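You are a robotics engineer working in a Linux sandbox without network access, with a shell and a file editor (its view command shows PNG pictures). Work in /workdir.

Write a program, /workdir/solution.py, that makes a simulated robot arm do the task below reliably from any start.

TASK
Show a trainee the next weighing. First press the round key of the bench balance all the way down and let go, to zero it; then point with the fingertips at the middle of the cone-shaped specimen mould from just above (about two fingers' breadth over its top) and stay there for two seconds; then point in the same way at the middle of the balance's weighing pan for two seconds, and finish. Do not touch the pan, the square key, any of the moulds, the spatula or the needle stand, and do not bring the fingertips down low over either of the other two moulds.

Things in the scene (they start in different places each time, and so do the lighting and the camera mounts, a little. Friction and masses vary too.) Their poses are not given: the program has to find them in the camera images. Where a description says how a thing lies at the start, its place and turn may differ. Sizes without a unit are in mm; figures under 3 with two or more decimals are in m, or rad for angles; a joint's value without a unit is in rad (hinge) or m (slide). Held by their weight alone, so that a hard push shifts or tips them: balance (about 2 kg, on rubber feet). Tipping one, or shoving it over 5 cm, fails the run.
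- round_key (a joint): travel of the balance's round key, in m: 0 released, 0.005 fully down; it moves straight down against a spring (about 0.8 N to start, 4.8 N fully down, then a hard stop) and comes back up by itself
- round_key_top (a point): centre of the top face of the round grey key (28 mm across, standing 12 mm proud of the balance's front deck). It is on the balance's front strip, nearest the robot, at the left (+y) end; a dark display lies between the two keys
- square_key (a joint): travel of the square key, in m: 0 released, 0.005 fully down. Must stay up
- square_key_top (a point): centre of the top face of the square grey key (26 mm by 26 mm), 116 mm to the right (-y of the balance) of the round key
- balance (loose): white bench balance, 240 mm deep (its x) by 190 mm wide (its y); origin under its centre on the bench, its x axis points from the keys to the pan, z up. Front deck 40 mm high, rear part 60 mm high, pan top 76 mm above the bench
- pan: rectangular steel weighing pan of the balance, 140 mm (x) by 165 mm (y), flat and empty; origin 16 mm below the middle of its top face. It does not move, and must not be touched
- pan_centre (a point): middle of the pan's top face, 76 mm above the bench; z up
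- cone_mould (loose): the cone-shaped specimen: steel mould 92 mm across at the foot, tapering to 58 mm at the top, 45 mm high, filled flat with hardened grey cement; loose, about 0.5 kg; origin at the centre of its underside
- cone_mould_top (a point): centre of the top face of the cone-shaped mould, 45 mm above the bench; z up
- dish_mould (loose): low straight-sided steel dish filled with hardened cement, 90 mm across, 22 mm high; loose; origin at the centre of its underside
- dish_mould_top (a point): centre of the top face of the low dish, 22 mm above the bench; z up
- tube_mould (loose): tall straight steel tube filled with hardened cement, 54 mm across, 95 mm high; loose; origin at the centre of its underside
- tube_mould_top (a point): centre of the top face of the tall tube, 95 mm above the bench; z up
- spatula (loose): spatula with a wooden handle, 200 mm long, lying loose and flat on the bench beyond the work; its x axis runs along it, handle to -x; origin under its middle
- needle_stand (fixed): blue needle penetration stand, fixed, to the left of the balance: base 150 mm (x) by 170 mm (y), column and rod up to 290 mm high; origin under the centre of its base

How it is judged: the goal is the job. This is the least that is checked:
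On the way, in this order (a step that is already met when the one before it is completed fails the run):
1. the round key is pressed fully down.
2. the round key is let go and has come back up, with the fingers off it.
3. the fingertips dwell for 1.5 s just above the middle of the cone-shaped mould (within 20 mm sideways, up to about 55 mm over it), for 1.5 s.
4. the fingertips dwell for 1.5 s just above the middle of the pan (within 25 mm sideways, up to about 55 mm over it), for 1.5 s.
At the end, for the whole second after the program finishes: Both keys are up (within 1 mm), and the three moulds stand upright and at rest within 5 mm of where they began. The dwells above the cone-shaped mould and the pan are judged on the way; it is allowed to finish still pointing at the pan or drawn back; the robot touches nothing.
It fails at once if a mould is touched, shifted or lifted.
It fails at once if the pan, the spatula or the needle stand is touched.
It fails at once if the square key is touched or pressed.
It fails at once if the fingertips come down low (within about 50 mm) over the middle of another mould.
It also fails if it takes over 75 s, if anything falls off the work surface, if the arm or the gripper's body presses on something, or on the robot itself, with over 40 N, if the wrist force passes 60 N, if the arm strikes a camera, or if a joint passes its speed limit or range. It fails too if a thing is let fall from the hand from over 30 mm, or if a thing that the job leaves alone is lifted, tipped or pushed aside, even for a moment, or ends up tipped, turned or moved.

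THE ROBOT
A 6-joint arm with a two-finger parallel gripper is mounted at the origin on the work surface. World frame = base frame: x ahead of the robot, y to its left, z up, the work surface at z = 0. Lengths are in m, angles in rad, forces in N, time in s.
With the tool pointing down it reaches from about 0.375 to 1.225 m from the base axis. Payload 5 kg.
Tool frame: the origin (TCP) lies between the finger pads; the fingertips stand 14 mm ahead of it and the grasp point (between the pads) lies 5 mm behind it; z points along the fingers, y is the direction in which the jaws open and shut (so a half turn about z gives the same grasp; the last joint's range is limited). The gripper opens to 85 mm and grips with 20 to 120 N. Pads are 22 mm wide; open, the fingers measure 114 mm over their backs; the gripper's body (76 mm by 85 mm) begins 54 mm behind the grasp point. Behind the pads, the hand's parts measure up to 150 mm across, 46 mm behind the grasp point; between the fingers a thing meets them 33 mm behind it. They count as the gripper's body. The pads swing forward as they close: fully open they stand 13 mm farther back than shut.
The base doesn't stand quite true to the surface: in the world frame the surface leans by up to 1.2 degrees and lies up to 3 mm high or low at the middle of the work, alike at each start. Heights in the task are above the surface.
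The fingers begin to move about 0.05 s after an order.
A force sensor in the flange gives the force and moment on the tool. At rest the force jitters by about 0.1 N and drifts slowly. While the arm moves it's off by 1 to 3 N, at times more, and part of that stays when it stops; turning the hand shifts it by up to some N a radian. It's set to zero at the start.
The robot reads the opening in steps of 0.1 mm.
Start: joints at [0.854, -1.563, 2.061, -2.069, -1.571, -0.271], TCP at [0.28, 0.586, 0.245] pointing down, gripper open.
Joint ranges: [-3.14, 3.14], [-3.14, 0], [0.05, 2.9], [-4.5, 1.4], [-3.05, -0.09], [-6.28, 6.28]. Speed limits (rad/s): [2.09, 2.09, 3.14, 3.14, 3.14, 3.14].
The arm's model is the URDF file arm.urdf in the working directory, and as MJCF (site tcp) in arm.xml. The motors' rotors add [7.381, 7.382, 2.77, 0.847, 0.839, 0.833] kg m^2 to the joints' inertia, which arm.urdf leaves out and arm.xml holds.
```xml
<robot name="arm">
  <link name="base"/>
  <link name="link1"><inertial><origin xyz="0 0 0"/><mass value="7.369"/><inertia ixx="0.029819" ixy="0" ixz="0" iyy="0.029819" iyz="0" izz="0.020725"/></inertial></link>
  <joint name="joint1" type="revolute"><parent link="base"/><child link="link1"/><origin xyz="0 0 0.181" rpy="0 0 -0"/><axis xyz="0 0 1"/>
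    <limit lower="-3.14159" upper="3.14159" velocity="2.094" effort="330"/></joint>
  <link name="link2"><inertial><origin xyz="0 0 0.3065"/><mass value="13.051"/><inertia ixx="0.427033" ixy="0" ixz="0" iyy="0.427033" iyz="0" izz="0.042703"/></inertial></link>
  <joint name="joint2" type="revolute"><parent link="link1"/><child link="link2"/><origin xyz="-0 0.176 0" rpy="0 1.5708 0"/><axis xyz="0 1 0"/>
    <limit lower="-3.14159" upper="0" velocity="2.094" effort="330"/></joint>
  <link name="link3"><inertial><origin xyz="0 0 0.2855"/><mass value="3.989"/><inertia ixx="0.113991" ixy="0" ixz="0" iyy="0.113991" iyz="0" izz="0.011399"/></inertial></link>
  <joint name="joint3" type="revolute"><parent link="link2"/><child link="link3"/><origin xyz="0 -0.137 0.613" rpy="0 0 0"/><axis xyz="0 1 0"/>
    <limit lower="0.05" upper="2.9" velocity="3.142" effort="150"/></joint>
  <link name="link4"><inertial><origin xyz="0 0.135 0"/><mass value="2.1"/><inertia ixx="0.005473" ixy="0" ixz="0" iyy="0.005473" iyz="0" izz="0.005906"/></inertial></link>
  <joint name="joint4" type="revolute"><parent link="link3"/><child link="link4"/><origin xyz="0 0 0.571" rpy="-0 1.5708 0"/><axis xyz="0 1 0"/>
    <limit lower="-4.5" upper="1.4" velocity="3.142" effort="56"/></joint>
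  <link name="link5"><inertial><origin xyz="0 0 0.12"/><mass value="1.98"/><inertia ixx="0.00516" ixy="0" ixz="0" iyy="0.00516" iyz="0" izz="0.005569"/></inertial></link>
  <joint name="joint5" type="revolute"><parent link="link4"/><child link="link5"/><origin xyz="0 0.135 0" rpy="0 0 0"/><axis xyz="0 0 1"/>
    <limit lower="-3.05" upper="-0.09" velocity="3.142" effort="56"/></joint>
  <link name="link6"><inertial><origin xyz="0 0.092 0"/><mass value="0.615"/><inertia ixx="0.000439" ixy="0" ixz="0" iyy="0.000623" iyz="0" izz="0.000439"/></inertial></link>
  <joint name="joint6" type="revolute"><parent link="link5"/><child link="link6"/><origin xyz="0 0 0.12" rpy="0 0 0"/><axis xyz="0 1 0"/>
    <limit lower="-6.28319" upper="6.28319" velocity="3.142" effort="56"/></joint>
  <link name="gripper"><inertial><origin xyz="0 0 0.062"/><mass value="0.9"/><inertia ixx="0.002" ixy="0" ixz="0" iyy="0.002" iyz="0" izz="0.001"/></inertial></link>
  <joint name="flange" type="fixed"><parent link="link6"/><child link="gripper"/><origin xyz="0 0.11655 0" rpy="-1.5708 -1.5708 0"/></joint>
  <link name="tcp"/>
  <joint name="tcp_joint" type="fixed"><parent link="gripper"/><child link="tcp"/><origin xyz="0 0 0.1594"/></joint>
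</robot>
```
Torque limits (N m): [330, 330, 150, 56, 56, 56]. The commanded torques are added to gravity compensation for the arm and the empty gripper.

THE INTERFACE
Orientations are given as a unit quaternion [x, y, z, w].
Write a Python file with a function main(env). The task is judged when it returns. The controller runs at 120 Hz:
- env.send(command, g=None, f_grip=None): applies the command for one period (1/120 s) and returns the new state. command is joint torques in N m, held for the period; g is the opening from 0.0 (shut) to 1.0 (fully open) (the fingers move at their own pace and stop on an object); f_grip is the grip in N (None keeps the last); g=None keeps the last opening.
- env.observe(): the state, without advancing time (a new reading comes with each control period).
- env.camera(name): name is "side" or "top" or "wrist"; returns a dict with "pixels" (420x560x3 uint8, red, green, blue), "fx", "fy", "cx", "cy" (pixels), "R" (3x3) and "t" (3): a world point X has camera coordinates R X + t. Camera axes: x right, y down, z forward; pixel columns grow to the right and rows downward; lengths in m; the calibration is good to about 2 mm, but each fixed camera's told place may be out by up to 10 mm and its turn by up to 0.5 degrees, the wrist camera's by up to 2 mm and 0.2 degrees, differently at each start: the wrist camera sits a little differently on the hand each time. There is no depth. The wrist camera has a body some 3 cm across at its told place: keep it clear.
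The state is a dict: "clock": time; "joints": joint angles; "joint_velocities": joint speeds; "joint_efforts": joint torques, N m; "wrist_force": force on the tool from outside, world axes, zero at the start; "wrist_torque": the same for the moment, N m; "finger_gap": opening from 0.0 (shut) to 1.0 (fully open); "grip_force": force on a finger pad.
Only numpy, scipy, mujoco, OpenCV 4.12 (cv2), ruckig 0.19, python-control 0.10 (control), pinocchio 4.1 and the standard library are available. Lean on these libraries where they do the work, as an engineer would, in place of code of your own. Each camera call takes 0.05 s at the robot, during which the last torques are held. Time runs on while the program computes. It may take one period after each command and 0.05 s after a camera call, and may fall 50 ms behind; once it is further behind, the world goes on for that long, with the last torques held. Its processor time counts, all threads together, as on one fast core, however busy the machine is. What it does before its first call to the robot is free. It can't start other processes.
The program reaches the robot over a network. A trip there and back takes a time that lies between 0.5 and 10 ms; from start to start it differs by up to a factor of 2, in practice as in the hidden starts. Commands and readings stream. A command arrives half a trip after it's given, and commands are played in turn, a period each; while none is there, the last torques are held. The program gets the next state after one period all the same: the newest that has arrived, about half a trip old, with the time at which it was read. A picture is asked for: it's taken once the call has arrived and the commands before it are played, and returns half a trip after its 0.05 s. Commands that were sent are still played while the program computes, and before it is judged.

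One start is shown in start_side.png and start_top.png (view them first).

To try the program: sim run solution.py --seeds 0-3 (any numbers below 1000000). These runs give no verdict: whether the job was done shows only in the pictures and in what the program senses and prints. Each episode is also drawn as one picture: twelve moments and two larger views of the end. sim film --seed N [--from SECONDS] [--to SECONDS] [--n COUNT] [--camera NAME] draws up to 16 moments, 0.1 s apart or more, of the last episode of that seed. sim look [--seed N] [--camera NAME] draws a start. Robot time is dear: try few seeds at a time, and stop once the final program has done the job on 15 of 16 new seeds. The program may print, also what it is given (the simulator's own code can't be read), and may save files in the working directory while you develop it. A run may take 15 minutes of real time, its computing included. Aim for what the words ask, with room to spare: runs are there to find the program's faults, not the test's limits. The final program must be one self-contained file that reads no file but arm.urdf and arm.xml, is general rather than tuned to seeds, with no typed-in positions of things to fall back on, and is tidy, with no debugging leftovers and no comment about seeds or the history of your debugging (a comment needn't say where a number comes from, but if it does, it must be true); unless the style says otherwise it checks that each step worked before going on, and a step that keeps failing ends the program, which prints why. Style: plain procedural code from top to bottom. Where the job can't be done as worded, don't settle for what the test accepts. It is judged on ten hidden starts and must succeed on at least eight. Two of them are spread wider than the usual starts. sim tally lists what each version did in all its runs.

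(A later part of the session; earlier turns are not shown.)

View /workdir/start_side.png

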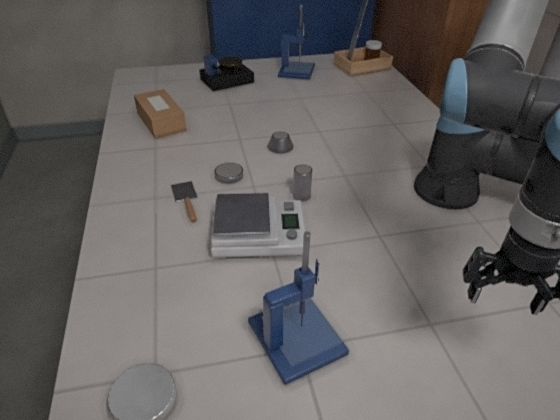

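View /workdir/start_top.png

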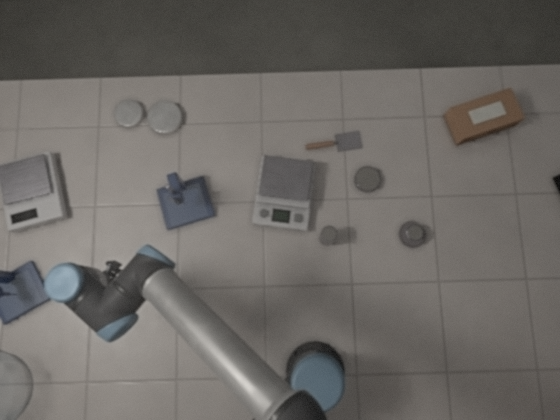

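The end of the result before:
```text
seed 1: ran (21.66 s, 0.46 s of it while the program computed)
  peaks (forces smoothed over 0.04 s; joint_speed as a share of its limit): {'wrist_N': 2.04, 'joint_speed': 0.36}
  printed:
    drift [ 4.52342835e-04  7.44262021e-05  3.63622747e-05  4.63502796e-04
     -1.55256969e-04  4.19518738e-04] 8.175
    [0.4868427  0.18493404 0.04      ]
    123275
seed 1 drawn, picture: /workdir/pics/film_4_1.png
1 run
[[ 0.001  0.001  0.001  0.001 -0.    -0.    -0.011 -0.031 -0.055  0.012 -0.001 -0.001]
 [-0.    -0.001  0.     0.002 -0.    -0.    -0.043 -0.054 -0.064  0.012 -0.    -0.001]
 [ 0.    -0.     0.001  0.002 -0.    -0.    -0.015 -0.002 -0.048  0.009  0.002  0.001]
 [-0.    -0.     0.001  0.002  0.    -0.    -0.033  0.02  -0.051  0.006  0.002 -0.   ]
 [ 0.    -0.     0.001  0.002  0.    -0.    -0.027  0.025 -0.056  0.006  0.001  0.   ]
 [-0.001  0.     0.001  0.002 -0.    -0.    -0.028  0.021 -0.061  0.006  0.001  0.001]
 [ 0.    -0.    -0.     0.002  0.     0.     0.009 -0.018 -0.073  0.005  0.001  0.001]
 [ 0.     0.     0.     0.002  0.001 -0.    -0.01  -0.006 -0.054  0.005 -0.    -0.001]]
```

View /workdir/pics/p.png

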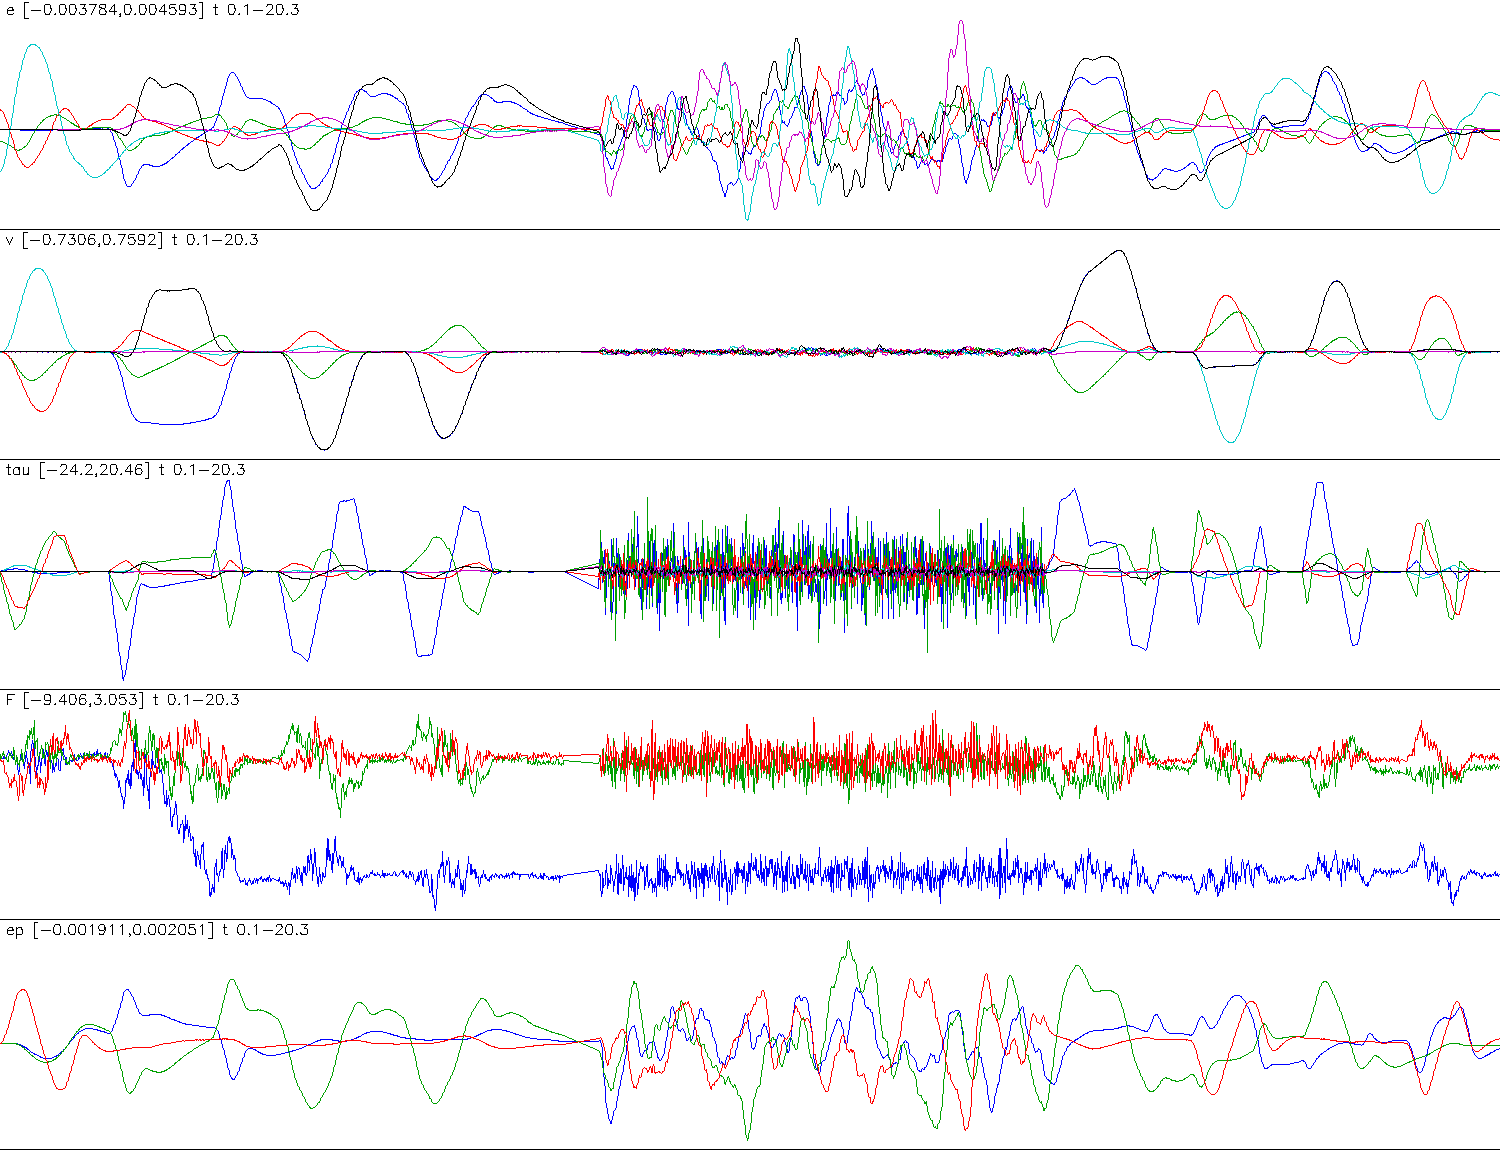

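```bash
cd /workdir; cat > dev/frf.py <<'E'
import pickle,numpy as np,mujoco,cv2
v,L=pickle.load(open('data/c_123275.pkl','rb'))
i=np.argmax(L[:,0]>8.17); S=L[i+3:i+720]; V=S[:,19:25]; U=S[:,25:31]
n=6
X=np.hstack([V[n-k:-k] for k in range(1,n+1)]+[U[n-k:len(U)-k] for k in range(0,n+1)]); W=np.linalg.lstsq(X,V[n:],rcond=None)[0].T
m=mujoco.MjModel.from_xml_path('arm.xml'); d=mujoco.MjData(m); d.qpos[:]=S[0,1:7]; mujoco.mj_forward(m,d); M=np.zeros((6,6))
for k in range(6): mujoco.mj_mulM(m,d,M[k],np.eye(6)[k])
for f in range(4,50,2):
    z=np.exp(-2j*np.pi*f/120)
    A=np.eye(6)-sum(W[:,6*(k-1):6*k]*z**k for k in range(1,n+1)); B=sum(W[:,6*n+6*k:6*n+6*k+6]*z**(k+1) for k in range(n+1))
    e=np.linalg.eigvals(np.linalg.solve(A,B)@M); e=e[np.argsort(-abs(e))]
    l=e*14*.4/(1-.6*z)
    print(f,np.round(abs(l[:3]),2),np.round(np.degrees(np.angle(l[:3]))))
# rectified views
out=[]
for z in (.04,.052,.076):
  row=[]
  for c in v[5:8]:
    g=np.mgrid[0:560,0:560]; P=np.stack([.72-g[0]*.0005,.35-g[1]*.0005,np.full((560,560),z)],-1)@c['R'].T+c['t']
    row.append(cv2.remap(c['pixels'][...,::-1],(P[...,0]/P[...,2]*c['fx']+c['cx']).astype('f4'),(P[...,1]/P[...,2]*c['fy']+c['cy']).astype('f4'),cv2.INTER_CUBIC))
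  out.append(np.hstack(row))
cv2.imwrite('pics/m2.png',np.vstack(out))
E
python3 dev/frf.py
```

View /workdir/pics/m2.png

View /workdir/pics/m.png

```text
4 [0.52 0.52 0.52] [-123. -123. -123.]
6 [0.32 0.32 0.32] [-139. -139. -139.]
8 [0.22 0.22 0.22] [-154. -153. -154.]
10 [0.16 0.16 0.16] [-166. -166. -166.]
12 [0.12 0.12 0.12] [-178. -178. -178.]
14 [0.1 0.1 0.1] [172. 171. 171.]
16 [0.08 0.08 0.08] [162. 162. 162.]
18 [0.06 0.06 0.06] [152. 152. 152.]
20 [0.05 0.05 0.05] [144. 143. 144.]
22 [0.08 0.05 0.05] [-92. 135. 135.]
24 [0.15 0.04 0.04] [-116.  127.  127.]
26 [0.21 0.04 0.04] [-161.  119.  119.]
28 [0.18 0.03 0.03] [ 158. -171.  111.]
30 [0.13 0.05 0.03] [133. 175. 104.]
32 [0.1  0.06 0.03] [118. 150.  96.]
34 [0.09 0.06 0.02] [106. 126. 111.]
36 [0.08 0.05 0.02] [ 95. 107. 103.]
38 [0.07 0.05 0.02] [85. 93. 94.]
40 [0.06 0.04 0.02] [76. 81. 84.]
42 [0.05 0.04 0.02] [67. 71. 75.]
44 [0.05 0.03 0.02] [59. 62. 65.]
46 [0.05 0.03 0.02] [51. 53. 56.]
48 [0.04 0.03 0.02] [44. 45. 47.]
```

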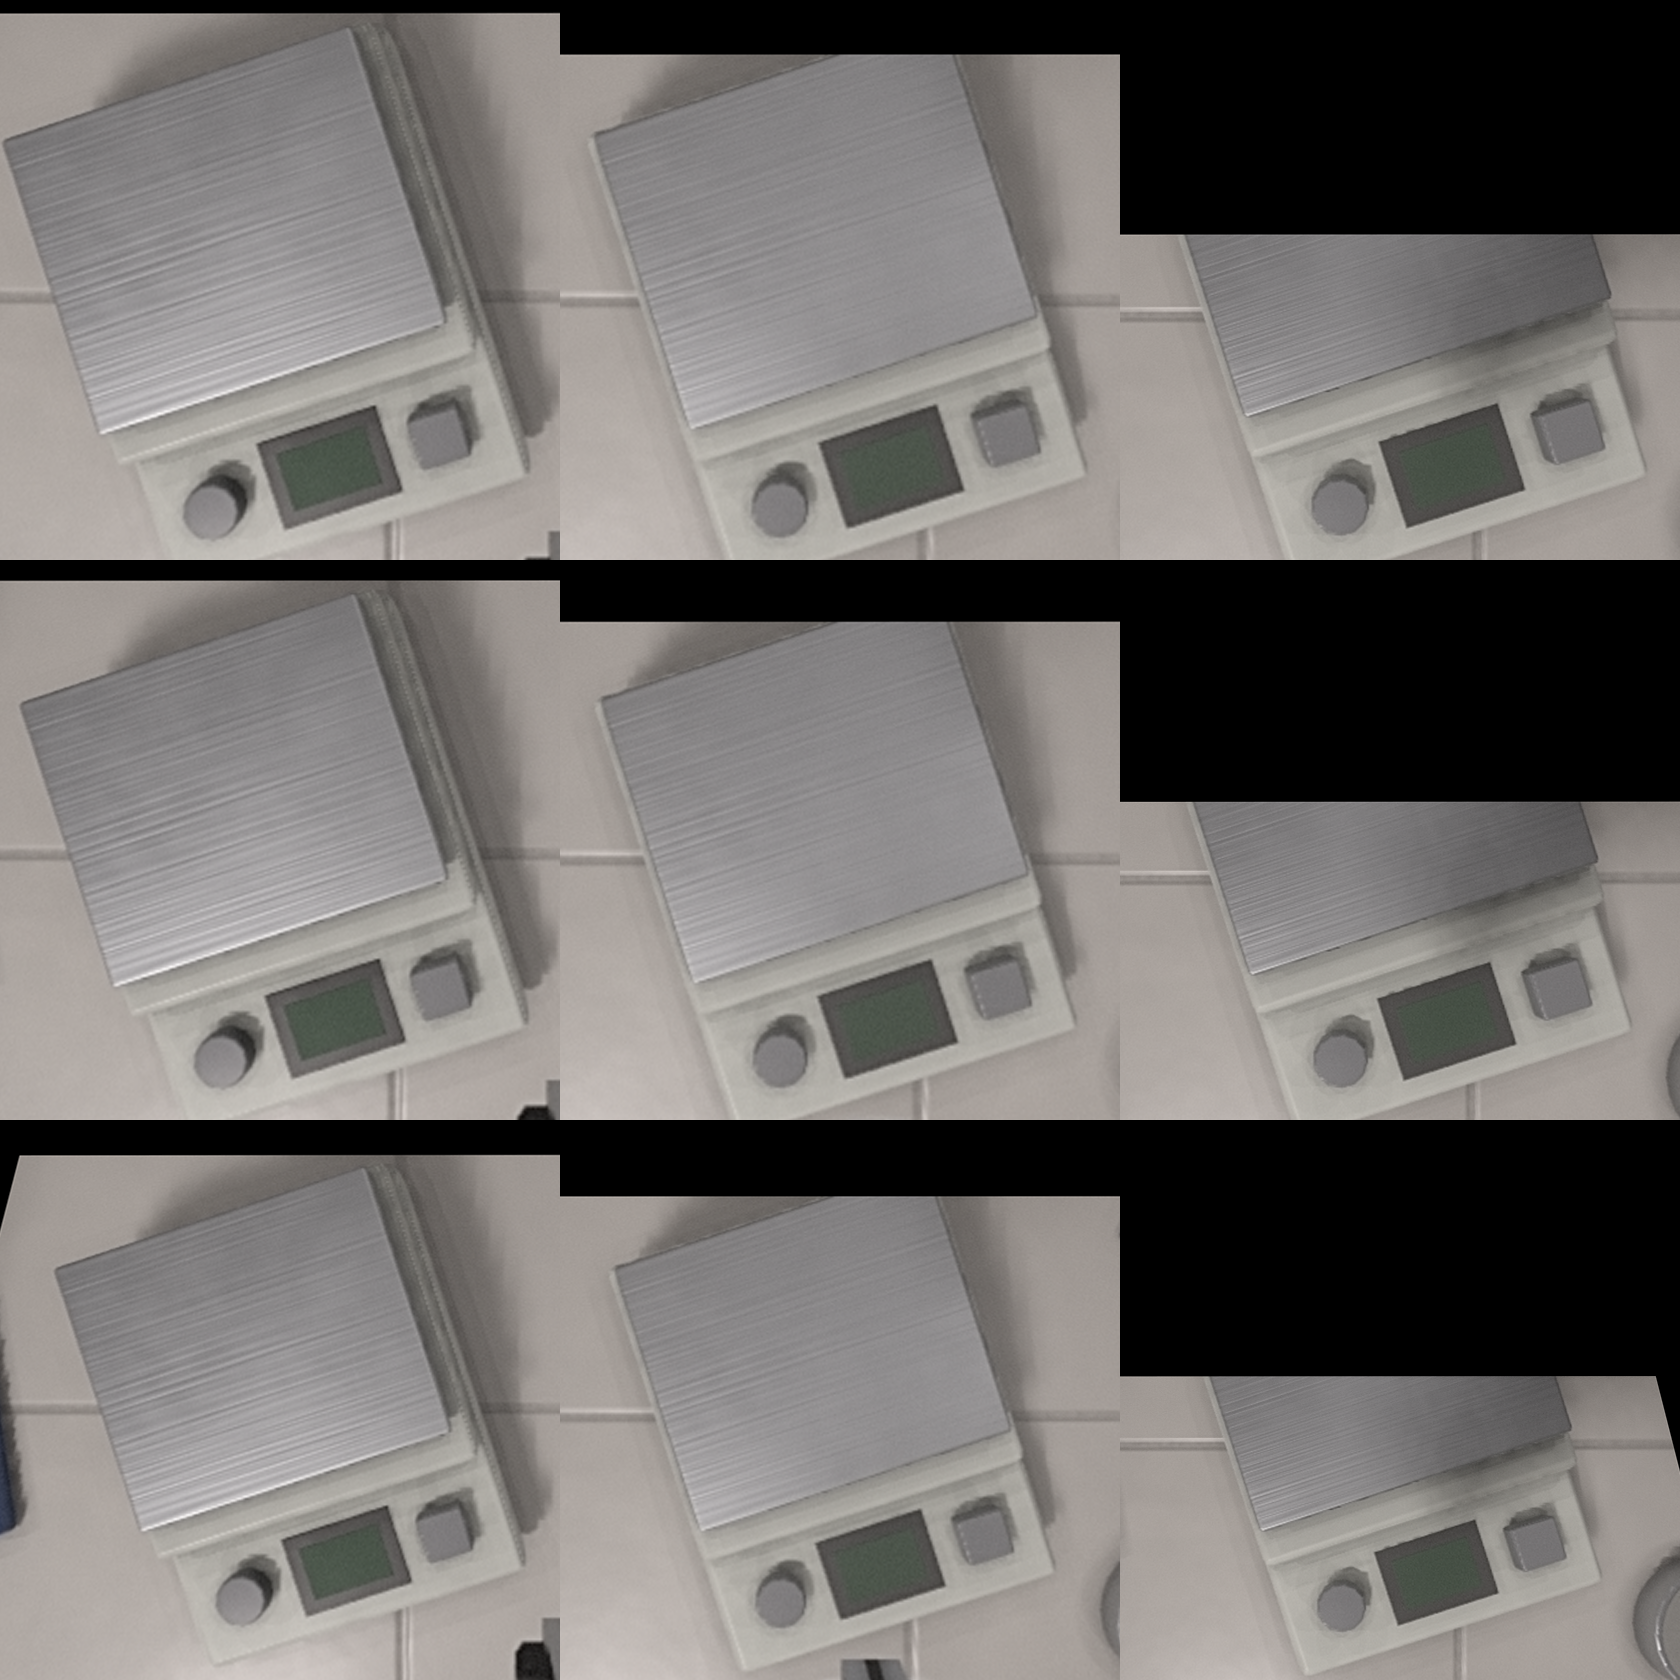

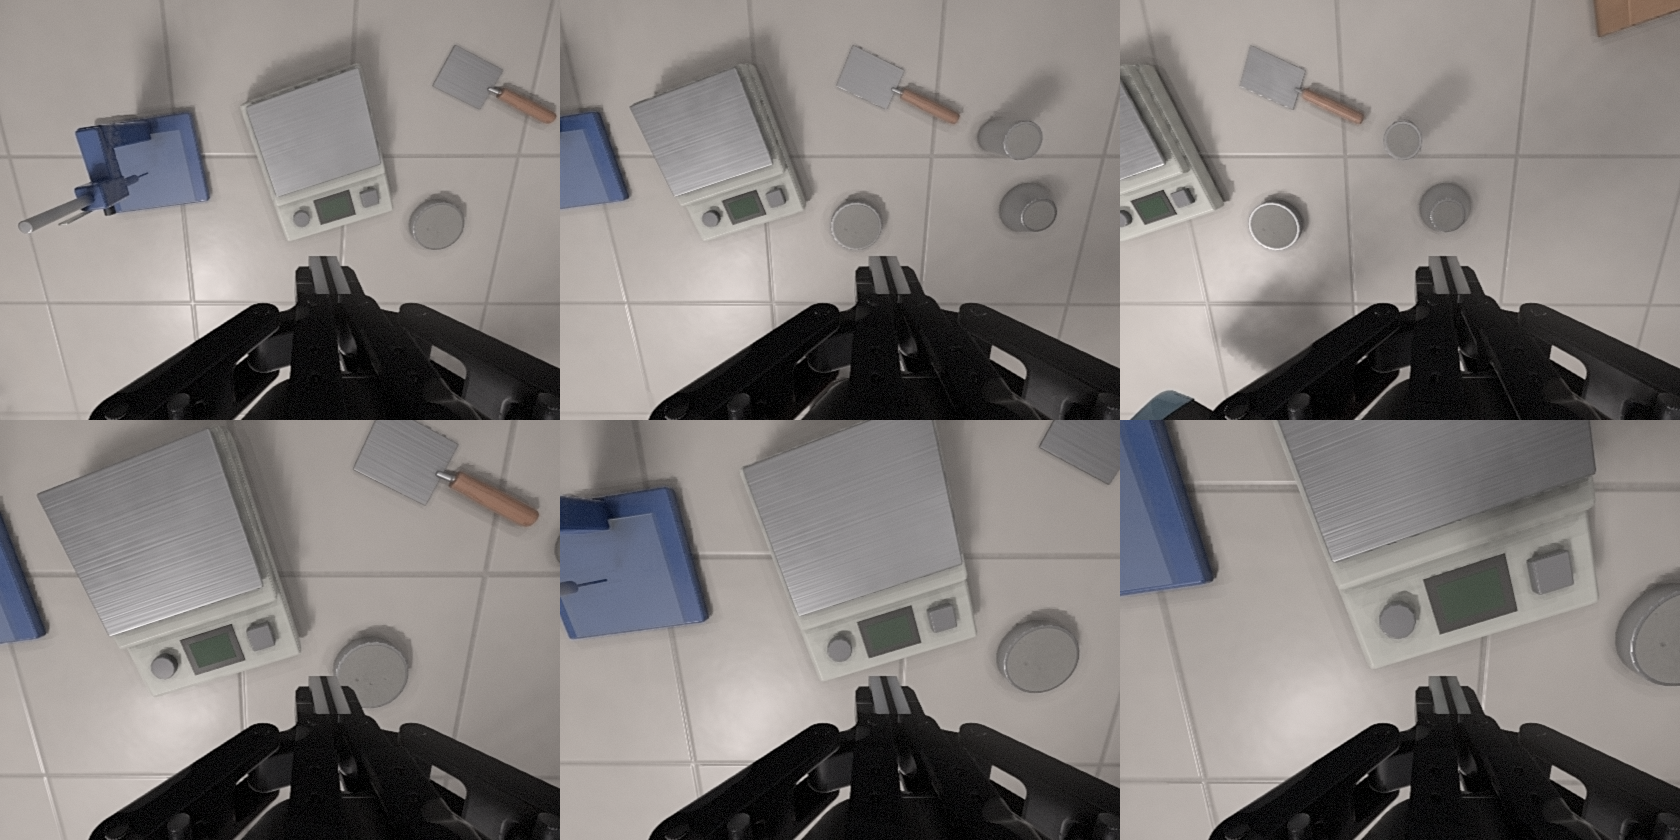

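```bash
cd /workdir; cat > solution.py <<'E'
"""Zero the balance, then point at the cone-shaped mould and at the pan.

Things are found by matching their outlines to the edges in several pictures:
first across the bench, then in close-ups from the wrist camera. The hand is
shut and points straight down throughout. A pose is (x, y, z, yaw); that of
the hand is the pose of its fingertips.
"""
import time
from types import SimpleNamespace

import cv2
import mujoco
import numpy as np
from ruckig import InputParameter, Ruckig, Trajectory
from scipy.ndimage import map_coordinates
from scipy.optimize import minimize

# Arm. The gains are per unit inertia.
DT = 1 / 120
TIP_AHEAD = 0.014
KP, KD, KI = 140.0, 20.0, 350.0
FEEDBACK_FILTER = 0.4           # keeps the feedback off the joints' resonance
FAST, SLOW, CREEP = 0.4, 0.12, 0.005
BUMP_FORCE = 30.0

# Fingertip heights.
SURVEY_HEIGHT = 0.47            # well over the needle stand
TRAVEL_HEIGHT = 0.21            # well over the moulds and the balance
POINTING_GAP = 0.032
KEY_GAP = 0.010

DWELL_TIME = 2.1
DWELL_TOLERANCE = 0.003
KEY_TRAVEL = 0.005
SPRING_BEATEN_FORCE = 7.0       # the spring gives 4.8 N when fully down
PRESS_FORCE = 10.0
ATTEMPTS = 3

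# Points of the balance, from the bench under the middle of its display.
ROUND_KEY = np.array([0.0, 0.058, 0.052])
SQUARE_KEY = np.array([0.0, -0.058, 0.052])
DISPLAY = np.array([0.0, 0.0, 0.041])
PAN_CENTRE = np.array([0.125, 0.0, 0.076])
# Foot radius, top radius and height of the moulds.
CONE = (0.046, 0.029, 0.045)
DISH = (0.045, 0.045, 0.022)
TUBE = (0.027, 0.027, 0.095)

# The stretch of bench ahead of the robot that is searched.
CELL = 0.003
GRID_X, GRID_Y = np.meshgrid(np.arange(0.25, 0.95, CELL),
                             np.arange(-0.65, 0.65, CELL), indexing="ij")
SURVEY_STATIONS = [(0.54, y) for y in (0.25, 0.0, -0.25)]
# Where the hand goes for close-ups, relative to the thing.
CONE_STATIONS = [(0.01, -0.09), (0.01, 0.05)]
BALANCE_STATIONS = [(0.07, -0.08), (0.05, 0.04)]
MIN_MATCH = 0.35
MAX_BENCH_OFFSET = 0.018


# ---------------------------------------------------------------- the arm

def turn(yaw):
    return cv2.Rodrigues(np.array([0.0, 0.0, yaw]))[0]


def to_world(pose, points):
    return points @ turn(pose[3]).T + pose[:3]


def fingertips(arm, joints):
    """Position, orientation and Jacobian of the fingertips."""
    model, data = arm.model, arm.data
    data.qpos[:] = joints
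    mujoco.mj_kinematics(model, data)
    mujoco.mj_comPos(model, data)
    axes = data.site("tcp").xmat.reshape(3, 3).copy()
    position = data.site("tcp").xpos + TIP_AHEAD * axes[:, 2]
    jacobian = np.zeros((6, 6))
    mujoco.mj_jac(model, data, jacobian[:3], jacobian[3:], position,
                  model.body("gripper").id)
    return position, axes, jacobian


def solve_joints(arm, pose, joints):
    """Joint angles for a hand pose, starting from angles close to them."""
    wanted = turn(pose[3]) @ np.diag([1.0, -1.0, -1.0])
    for _ in range(3):
        position, axes, jacobian = fingertips(arm, joints)
        twist = cv2.Rodrigues(wanted @ axes.T)[0].ravel()
        joints = joints + np.linalg.solve(jacobian, np.r_[pose[:3] - position, twist])
    return joints


def start_arm(env):
    model = mujoco.MjModel.from_xml_path("arm.xml")
    model.opt.gravity[:] = 0    # the robot compensates for gravity itself
    arm = SimpleNamespace(env=env, model=model, data=mujoco.MjData(model),
                          state=env.observe(), speeds=np.zeros(6),
                          integral=np.zeros(6), feedback=np.zeros(6),
                          force=np.zeros(3), last_sent=time.process_time())
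    arm.tip, axes, _ = fingertips(arm, arm.state["joints"])
    arm.pose = np.r_[arm.tip, np.arctan2(axes[1, 0], axes[0, 0])]
    arm.joints = solve_joints(arm, arm.pose, np.array(arm.state["joints"]))
    return arm


def servo(arm, pose):
    """Track a hand pose for one period, by computed torque."""
    joints = solve_joints(arm, pose, arm.joints)
    speeds = (joints - arm.joints) / DT
    error = arm.joints - arm.state["joints"]
    speed_error = arm.speeds - arm.state["joint_velocities"]
    arm.integral += error * DT
    correction = KP * error + KD * speed_error + KI * arm.integral
    arm.feedback += FEEDBACK_FILTER * (correction - arm.feedback)

    arm.data.qpos[:] = joints
    arm.data.qvel[:] = speeds
    arm.data.qacc[:] = (speeds - arm.speeds) / DT + arm.feedback
    mujoco.mj_inverse(arm.model, arm.data)
    arm.state = arm.env.send(arm.data.qfrc_inverse.copy(), g=0.0, f_grip=40.0)

    arm.last_sent = time.process_time()
    arm.pose, arm.joints, arm.speeds = pose, joints, speeds
    arm.tip = fingertips(arm, arm.state["joints"])[0]
    arm.force = arm.force + 0.2 * (arm.state["wrist_force"] - arm.force)


def hold(arm, seconds):
    for _ in range(round(seconds / DT)):
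        servo(arm, arm.pose)


def keep_still(arm):
    """Servo for as long as the program has computed, lest the arm drift."""
    hold(arm, min(time.process_time() - arm.last_sent, 0.1))


def path(start, goal, speed):
    """Hand poses, one per period, of a smooth move from rest to rest."""
    request = InputParameter(4)
    request.current_position = list(start)
    request.target_position = list(goal)
    request.max_velocity = [speed] * 3 + [1.0]
    request.max_acceleration = [1.0] * 3 + [2.0]
    request.max_jerk = [5.0] * 3 + [10.0]
    trajectory = Trajectory(4)
    Ruckig(4).calculate(request, trajectory)
    for t in np.arange(DT, trajectory.duration + DT, DT):
        yield np.array(trajectory.at_time(min(t, trajectory.duration))[0])


def move(arm, goal, speed=FAST):
    """Move through free space and wait until the hand has got there."""
    for pose in path(arm.pose, goal, speed):
        servo(arm, pose)
        if np.linalg.norm(arm.force) > BUMP_FORCE:
            raise RuntimeError("the hand met something on its way")
    for _ in range(20):
        hold(arm, 0.1)
        if (np.linalg.norm(arm.tip - arm.pose[:3]) < 0.001
                and np.abs(arm.state["joint_velocities"]).max() < 0.01):
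            return
    raise RuntimeError("the hand did not get to where it was sent")


def move_to_height(arm, height, speed=FAST):
    move(arm, [*arm.pose[:2], height, arm.pose[3]], speed)


def move_over(arm, point, yaw):
    """Go to the travel height over a point, never crossing below that height."""
    height = max(arm.pose[2], TRAVEL_HEIGHT)
    move_to_height(arm, height)
    move(arm, [*point[:2], height, yaw])
    move_to_height(arm, TRAVEL_HEIGHT)


# --------------------------------------------------------------- outlines
# A shape is a list of level outlines. An outline has a row for each point:
# its position, its tangent, and the normal of the face that shows it.

def circle(centre, radius, facing=(0.0, 1.0)):
    """A circle on a face whose normal is `facing`, as (outward, upward)."""
    angle = np.linspace(0, 2 * np.pi, 48, endpoint=False)
    outward = np.c_[np.cos(angle), np.sin(angle), np.zeros_like(angle)]
    up = np.array([0.0, 0.0, 1.0])
    return np.c_[centre + radius * outward, np.cross(up, outward),
                 facing[0] * outward + facing[1] * up]


def rectangle(centre, depth, width, points_per_side):
    signs = np.array([[1, 1, 0], [-1, 1, 0], [-1, -1, 0], [1, -1, 0]])
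    corners = centre + signs * [depth / 2, width / 2, 0]
    return np.array([np.r_[a + share * (b - a), (b - a) / np.linalg.norm(b - a), 0, 0, 1]
                     for a, b in zip(corners, np.roll(corners, -1, axis=0))
                     for share in np.linspace(0.08, 0.92, points_per_side)])


def balance_shape():
    return [circle(ROUND_KEY, 0.014), rectangle(SQUARE_KEY, 0.026, 0.026, 8),
            rectangle(DISPLAY, 0.044, 0.062, 16), rectangle(PAN_CENTRE, 0.140, 0.165, 24)]


def mould_shape(foot_radius, top_radius, height):
    return [circle([0, 0, height], top_radius),
            circle([0, 0, 0], foot_radius, facing=(height, foot_radius - top_radius))]


# ----------------------------------------------------------------- vision

def edge_field(image, faint):
    """Edges as vectors at twice their angle, so that polarity is ignored.

    Their length goes to 1 once the slope is well over `faint`.
    """
    dx = cv2.Sobel(image, cv2.CV_32F, 1, 0, scale=1 / 8)
    dy = cv2.Sobel(image, cv2.CV_32F, 0, 1, scale=1 / 8)
    power = dx * dx + dy * dy + faint ** 2
    return np.dstack([(dy * dy - dx * dx) / power, -2 * dx * dy / power])


def doubled(du, dv):
    """Directions in an image, in the form that edge_field uses."""
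    angle = 2 * np.arctan2(dv, du)
    return np.c_[np.cos(angle), np.sin(angle)]


def project(view, points):
    """Pixel columns and rows of world points, and which of them are in sight."""
    local = points @ view.R.T + view.t
    depth = np.maximum(local[..., 2], 1e-3)
    u = view.fx * local[..., 0] / depth + view.cx
    v = view.fy * local[..., 1] / depth + view.cy
    return u, v, (u > 2) & (u < view.grey.shape[1] - 3) & (v > 2) & (v < view.last_row)


def take_view(arm, camera):
    view = SimpleNamespace(**arm.env.camera(camera))
    arm.state = arm.env.observe()
    view.R, view.t = np.array(view.R), np.array(view.t)
    view.eye = -view.R.T @ view.t
    grey = cv2.cvtColor(view.pixels, cv2.COLOR_RGB2GRAY).astype(np.float32)
    view.grey = np.log(cv2.GaussianBlur(grey, (0, 0), 0.7) + 20)
    view.edges = cv2.GaussianBlur(edge_field(view.grey, 0.015), (0, 0), 1.0)
    view.last_row = grey.shape[0] - 3
    view.weight = 0.5           # the fixed cameras are far off and less true
    if camera == "wrist":
        # The hand hides the picture from just ahead of the fingertips down.
        view.last_row = project(view, to_world(arm.pose, np.array([0.013, 0, 0])))[1]
        view.weight = 1.0
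    keep_still(arm)
    return view


def edge_map(arm, views, height):
    """The views' edges, laid onto the search grid at a height and averaged."""
    points = np.dstack([GRID_X, GRID_Y, np.full_like(GRID_X, height)])
    total = np.zeros(GRID_X.shape + (2,), np.float32)
    weights = np.full(GRID_X.shape + (1,), 0.5, np.float32)
    for view in views:
        u, v, seen = project(view, points)
        flat = cv2.remap(view.grey, u.astype(np.float32), v.astype(np.float32),
                         cv2.INTER_LINEAR, borderMode=cv2.BORDER_REPLICATE)
        weight = np.float32(view.weight) * seen[..., None]
        total += weight * edge_field(flat, 0.02)
        weights += weight
        keep_still(arm)
    return cv2.GaussianBlur(total / weights, (0, 0), 0.8)


def search(arm, views, shape, yaws):
    """The likeliest poses of a shape on the bench, best first."""
    margin = int(max(np.hypot(*line[:, :2].T).max() for line in shape) / CELL) + 2
    maps = [np.pad(edge_map(arm, views, line[0, 2]), [(margin,), (margin,), (0,)])
            for line in shape]
    scores = np.zeros((len(yaws),) + GRID_X.shape, np.float32)
    for score, yaw in zip(scores, yaws):
        for line, edges in zip(shape, maps):
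            cells = np.rint(line[:, :3] @ turn(yaw).T / CELL).astype(int) + margin
            tangents = line[:, 3:6] @ turn(yaw).T
            template = np.zeros((2 * margin + 1, 2 * margin + 1, 2), np.float32)
            np.add.at(template, (cells[:, 0], cells[:, 1]),
                      doubled(tangents[:, 1], tangents[:, 0]))
            score += cv2.matchTemplate(edges, template, cv2.TM_CCORR)
            keep_still(arm)

    poses = []
    for _ in range(ATTEMPTS):
        k, i, j = np.unravel_index(scores.argmax(), scores.shape)
        x, y = GRID_X[i, j], GRID_Y[i, j]
        poses.append(np.array([x, y, 0.0, yaws[k]]))
        scores[:, np.hypot(GRID_X - x, GRID_Y - y) < 0.05] = -np.inf
    return poses


def match(views, shape, pose):
    """How well a shape at a pose lies on the views' edges: 0 by chance, 1 at best."""
    rows = np.vstack(shape)
    points = to_world(pose, rows[:, :3])
    tangents = rows[:, 3:6] @ turn(pose[3]).T
    normals = rows[:, 6:] @ turn(pose[3]).T
    total, count = 0.0, 0
    for view in views:
        u, v, seen = project(view, points)
        u_on, v_on, _ = project(view, points + 0.001 * tangents)
        shown = np.sum(normals * (view.eye - points), axis=1) > 0
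        edges = np.column_stack([map_coordinates(view.edges[..., k], [v, u], order=1)
                                 for k in range(2)])
        total += np.sum((edges * doubled(u_on - u, v_on - v))[seen & shown])
        count += shown.sum()
    return total / count


def fit(arm, views, shape, guess, free):
    """Refine the first `free` numbers of a pose. Returns it and its match."""
    def cost(values):
        keep_still(arm)
        return -match(views, shape, np.r_[values, guess[free:]])

    steps = np.vstack([np.zeros(free), np.diag([0.003, 0.003, 0.006, 0.03][:free])])
    results = [minimize(cost, guess[:free], method="Nelder-Mead",
                        options={"initial_simplex": guess[:free] + sign * steps,
                                 "xatol": 2e-4, "fatol": 1e-3, "maxfev": 250})
               for sign in (1, -1)]
    best = min(results, key=lambda result: result.fun)
    return np.r_[best.x, guess[free:]], -best.fun


# ---------------------------------------------------------------- the job

def survey(arm):
    """Pictures from the fixed cameras and from a high pass over the bench."""
    views = [take_view(arm, "top"), take_view(arm, "side")]
    move_to_height(arm, SURVEY_HEIGHT)
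    for station in SURVEY_STATIONS:
        move(arm, [*station, SURVEY_HEIGHT, 0.0])
        views.append(take_view(arm, "wrist"))
    return views


def close_ups(arm, pose, stations):
    views = []
    for station in stations:
        move_over(arm, to_world(pose, np.r_[station, 0.0]), pose[3])
        views.append(take_view(arm, "wrist"))
    return views


def find_cone(arm, overview):
    """The middle of the top of the cone-shaped mould."""
    shape = mould_shape(*CONE)
    for guess in search(arm, overview, shape, [0.0]):
        views = close_ups(arm, guess, CONE_STATIONS)
        pose, quality = fit(arm, views, shape, guess, 3)
        rival = max(fit(arm, views, mould_shape(*size), guess, 3)[1] for size in (DISH, TUBE))
        if quality > max(rival, MIN_MATCH) and abs(pose[2]) < MAX_BENCH_OFFSET:
            return pose[:3] + [0.0, 0.0, CONE[2]]
        print(f"Not the cone at {guess[:2].round(3)}: match {quality:.2f}.")
    raise RuntimeError("the cone-shaped mould was not found")


def find_balance(arm, overview):
    """The pose of the balance, whose keys are on the side towards the robot."""
    shape = balance_shape()
    for guess in search(arm, overview, shape, np.radians(np.arange(-60, 61, 4))):
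        views = close_ups(arm, guess, BALANCE_STATIONS)
        pose, quality = fit(arm, views, shape, guess, 4)
        if quality > MIN_MATCH and abs(pose[2]) < MAX_BENCH_OFFSET:
            return pose
        print(f"Not the balance at {guess[:2].round(3)}: match {quality:.2f}.")
        move_to_height(arm, SURVEY_HEIGHT)
    raise RuntimeError("the balance was not found")


def push_to_stop(arm, stop_height, zero):
    """Creep down onto the key. True if it met its hard stop near the given height."""
    beaten_at = None
    # The arm gives under load, so the goal lies below the stop.
    goal = [*arm.pose[:2], stop_height - 0.010, arm.pose[3]]
    for pose in path(arm.pose, goal, CREEP):
        servo(arm, pose)
        load = arm.force[2] - zero
        if beaten_at is None and load > SPRING_BEATEN_FORCE:
            beaten_at = arm.tip[2]
        if load > PRESS_FORCE:
            hold(arm, 0.2)
            return (arm.force[2] - zero > SPRING_BEATEN_FORCE
                    and beaten_at - arm.tip[2] < 0.0015
                    and abs(arm.tip[2] - stop_height) < 0.005)
    return False


def press_key(arm, key_top, yaw):
    """Press the key to its stop, and let it go."""
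    move_over(arm, key_top, yaw)
    move_to_height(arm, key_top[2] + KEY_GAP, SLOW)
    for _ in range(ATTEMPTS):
        hold(arm, 0.3)
        zero = arm.force[2]
        pressed = push_to_stop(arm, key_top[2] - KEY_TRAVEL, zero)
        move_to_height(arm, key_top[2] + KEY_GAP, 4 * CREEP)
        released = abs(arm.force[2] - zero) < 2.0
        if pressed and released:
            return
        print("The fingers are still loaded." if pressed else "The key's stop was not felt.")
    raise RuntimeError("the round key could not be pressed and let go")


def point_at(arm, target, yaw):
    """Keep the fingertips just above a point for the dwell time, unbroken."""
    move_over(arm, target, yaw)
    move_to_height(arm, target[2] + POINTING_GAP, SLOW)
    arrived = steady_since = arm.state["clock"]
    while arm.state["clock"] - steady_since < DWELL_TIME:
        servo(arm, arm.pose)
        if np.linalg.norm(arm.tip - arm.pose[:3]) > DWELL_TOLERANCE:
            steady_since = arm.state["clock"]
        if steady_since - arrived > DWELL_TIME:
            raise RuntimeError("the hand would not keep still while pointing")


def main(env):
    cv2.setNumThreads(1)
    arm = start_arm(env)
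    try:
        overview = survey(arm)
        cone_top = find_cone(arm, overview)
        balance = find_balance(arm, overview)
        # With the hand square to the balance, its narrow side faces the pan.
        yaw = balance[3]
        press_key(arm, to_world(balance, ROUND_KEY), yaw)
        point_at(arm, cone_top, yaw)
        point_at(arm, to_world(balance, PAN_CENTRE), yaw)
        move_to_height(arm, TRAVEL_HEIGHT)
        print("Done: zeroed the balance, pointed at the cone and at the pan.")
    except RuntimeError as reason:
        print(f"Stopped: {reason}.")
    hold(arm, 1.0)
E
cat > dev/off.py <<'E'
import sys,pickle,numpy as np,cv2,time
sys.path.insert(0,'.')
import solution as S
from types import SimpleNamespace as N
np.set_printoptions(precision=4,suppress=True,linewidth=150)
S.keep_still=lambda a:None; cv2.setNumThreads(1)
def mk(c):
    c=dict(c); n=c.pop('name')
    v=S.take_view(N(env=N(camera=lambda _:c,observe=lambda:0),pose=np.zeros(4)),n)
    if n=='wrist': v.last_row=250
    return v
if __name__=='__main__':
    V=[mk(c) for c in pickle.load(open('data/c_123275.pkl','rb'))[0]]
    t=time.time(); g=S.search(0,V[:5],S.mould_shape(*S.CONE),[0.]); print(time.time()-t)
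    for p in g: print(p,[S.fit(0,V[3:5],S.mould_shape(*s),p,3) for s in (S.CONE,S.DISH,S.TUBE)])
    t=time.time(); g=S.search(0,V[:5],S.balance_shape(),np.radians(np.arange(-60,61,4))); print(time.time()-t)
    for p in g: t=time.time(); print(p,S.fit(0,V[5:7],S.balance_shape(),p,4),time.time()-t)
    L=pickle.load(open('data/c_123275.pkl','rb'))[1]
    import mujoco
    a=N(model=mujoco.MjModel.from_xml_path('arm.xml')); a.data=mujoco.MjData(a.model)
    _,_,J=S.fingertips(a,L[-1,1:7]); mujoco.mj_forward(a.model,a.data); M=np.zeros((6,6))
    for k in range(6): mujoco.mj_mulM(a.model,a.data,M[k],np.eye(6)[k])
    W=J@np.linalg.inv(M)@J.T; print(W[:,2]*10/140, np.linalg.inv(W[:3,:3])[:,2])
    print(cv2.Rodrigues(cv2.Rodrigues(np.array([0,0,5e-6]))[0])[0].ravel()*1e6)
E
python3 dev/off.py
```

```text
0.05537080764770508
[ 0.475 -0.305  0.     0.   ] [(array([ 0.476 , -0.3033,  0.0053,  0.    ]), np.float64(0.6491739077594743)), (array([ 0.4797, -0.3024,  0.0016,  0.    ]), np.float64(0.7184730902573899)), (array([ 0.4767, -0.2997, -0.0371,  0.    ]), np.float64(0.5127596811689756))]
[ 0.445 -0.005  0.     0.   ] [(array([ 0.4488, -0.0079,  0.0135,  0.    ]), np.float64(0.42796615148875267)), (array([ 0.4477, -0.0072, -0.0007,  0.    ]), np.float64(0.6963590922277425)), (array([ 0.4503, -0.0141, -0.0293,  0.    ]), np.float64(0.33653164434139027))]
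[0.499 0.124 0.    0.   ] [(array([ 0.498 ,  0.1225, -0.0003,  0.    ]), np.float64(0.38168487397060796)), (array([ 0.4983,  0.1423, -0.0183,  0.    ]), np.float64(0.33041208622041696)), (array([ 0.4964,  0.1274, -0.0526,  0.    ]), np.float64(0.41870852377988166))]
1.2028353214263916
[0.487  0.184  0.     0.3491] (array([ 0.4861,  0.1853, -0.0017,  0.3177]), np.float64(0.7051160330279946)) 0.053502798080444336
[0.505  0.127  0.     0.3491] (array([ 0.5075,  0.1261, -0.0065,  0.3402]), np.float64(0.22669714192209098)) 0.07919526100158691
[0.469  0.244  0.     0.2793] (array([ 0.4687,  0.2459, -0.0069,  0.2955]), np.float64(0.22643435486960778)) 0.06301283836364746
[ 0.006   0.0006  0.0055  0.0013 -0.0149  0.0001] [-21.464   -3.0383  36.8383]
[0. 0. 0.]
```

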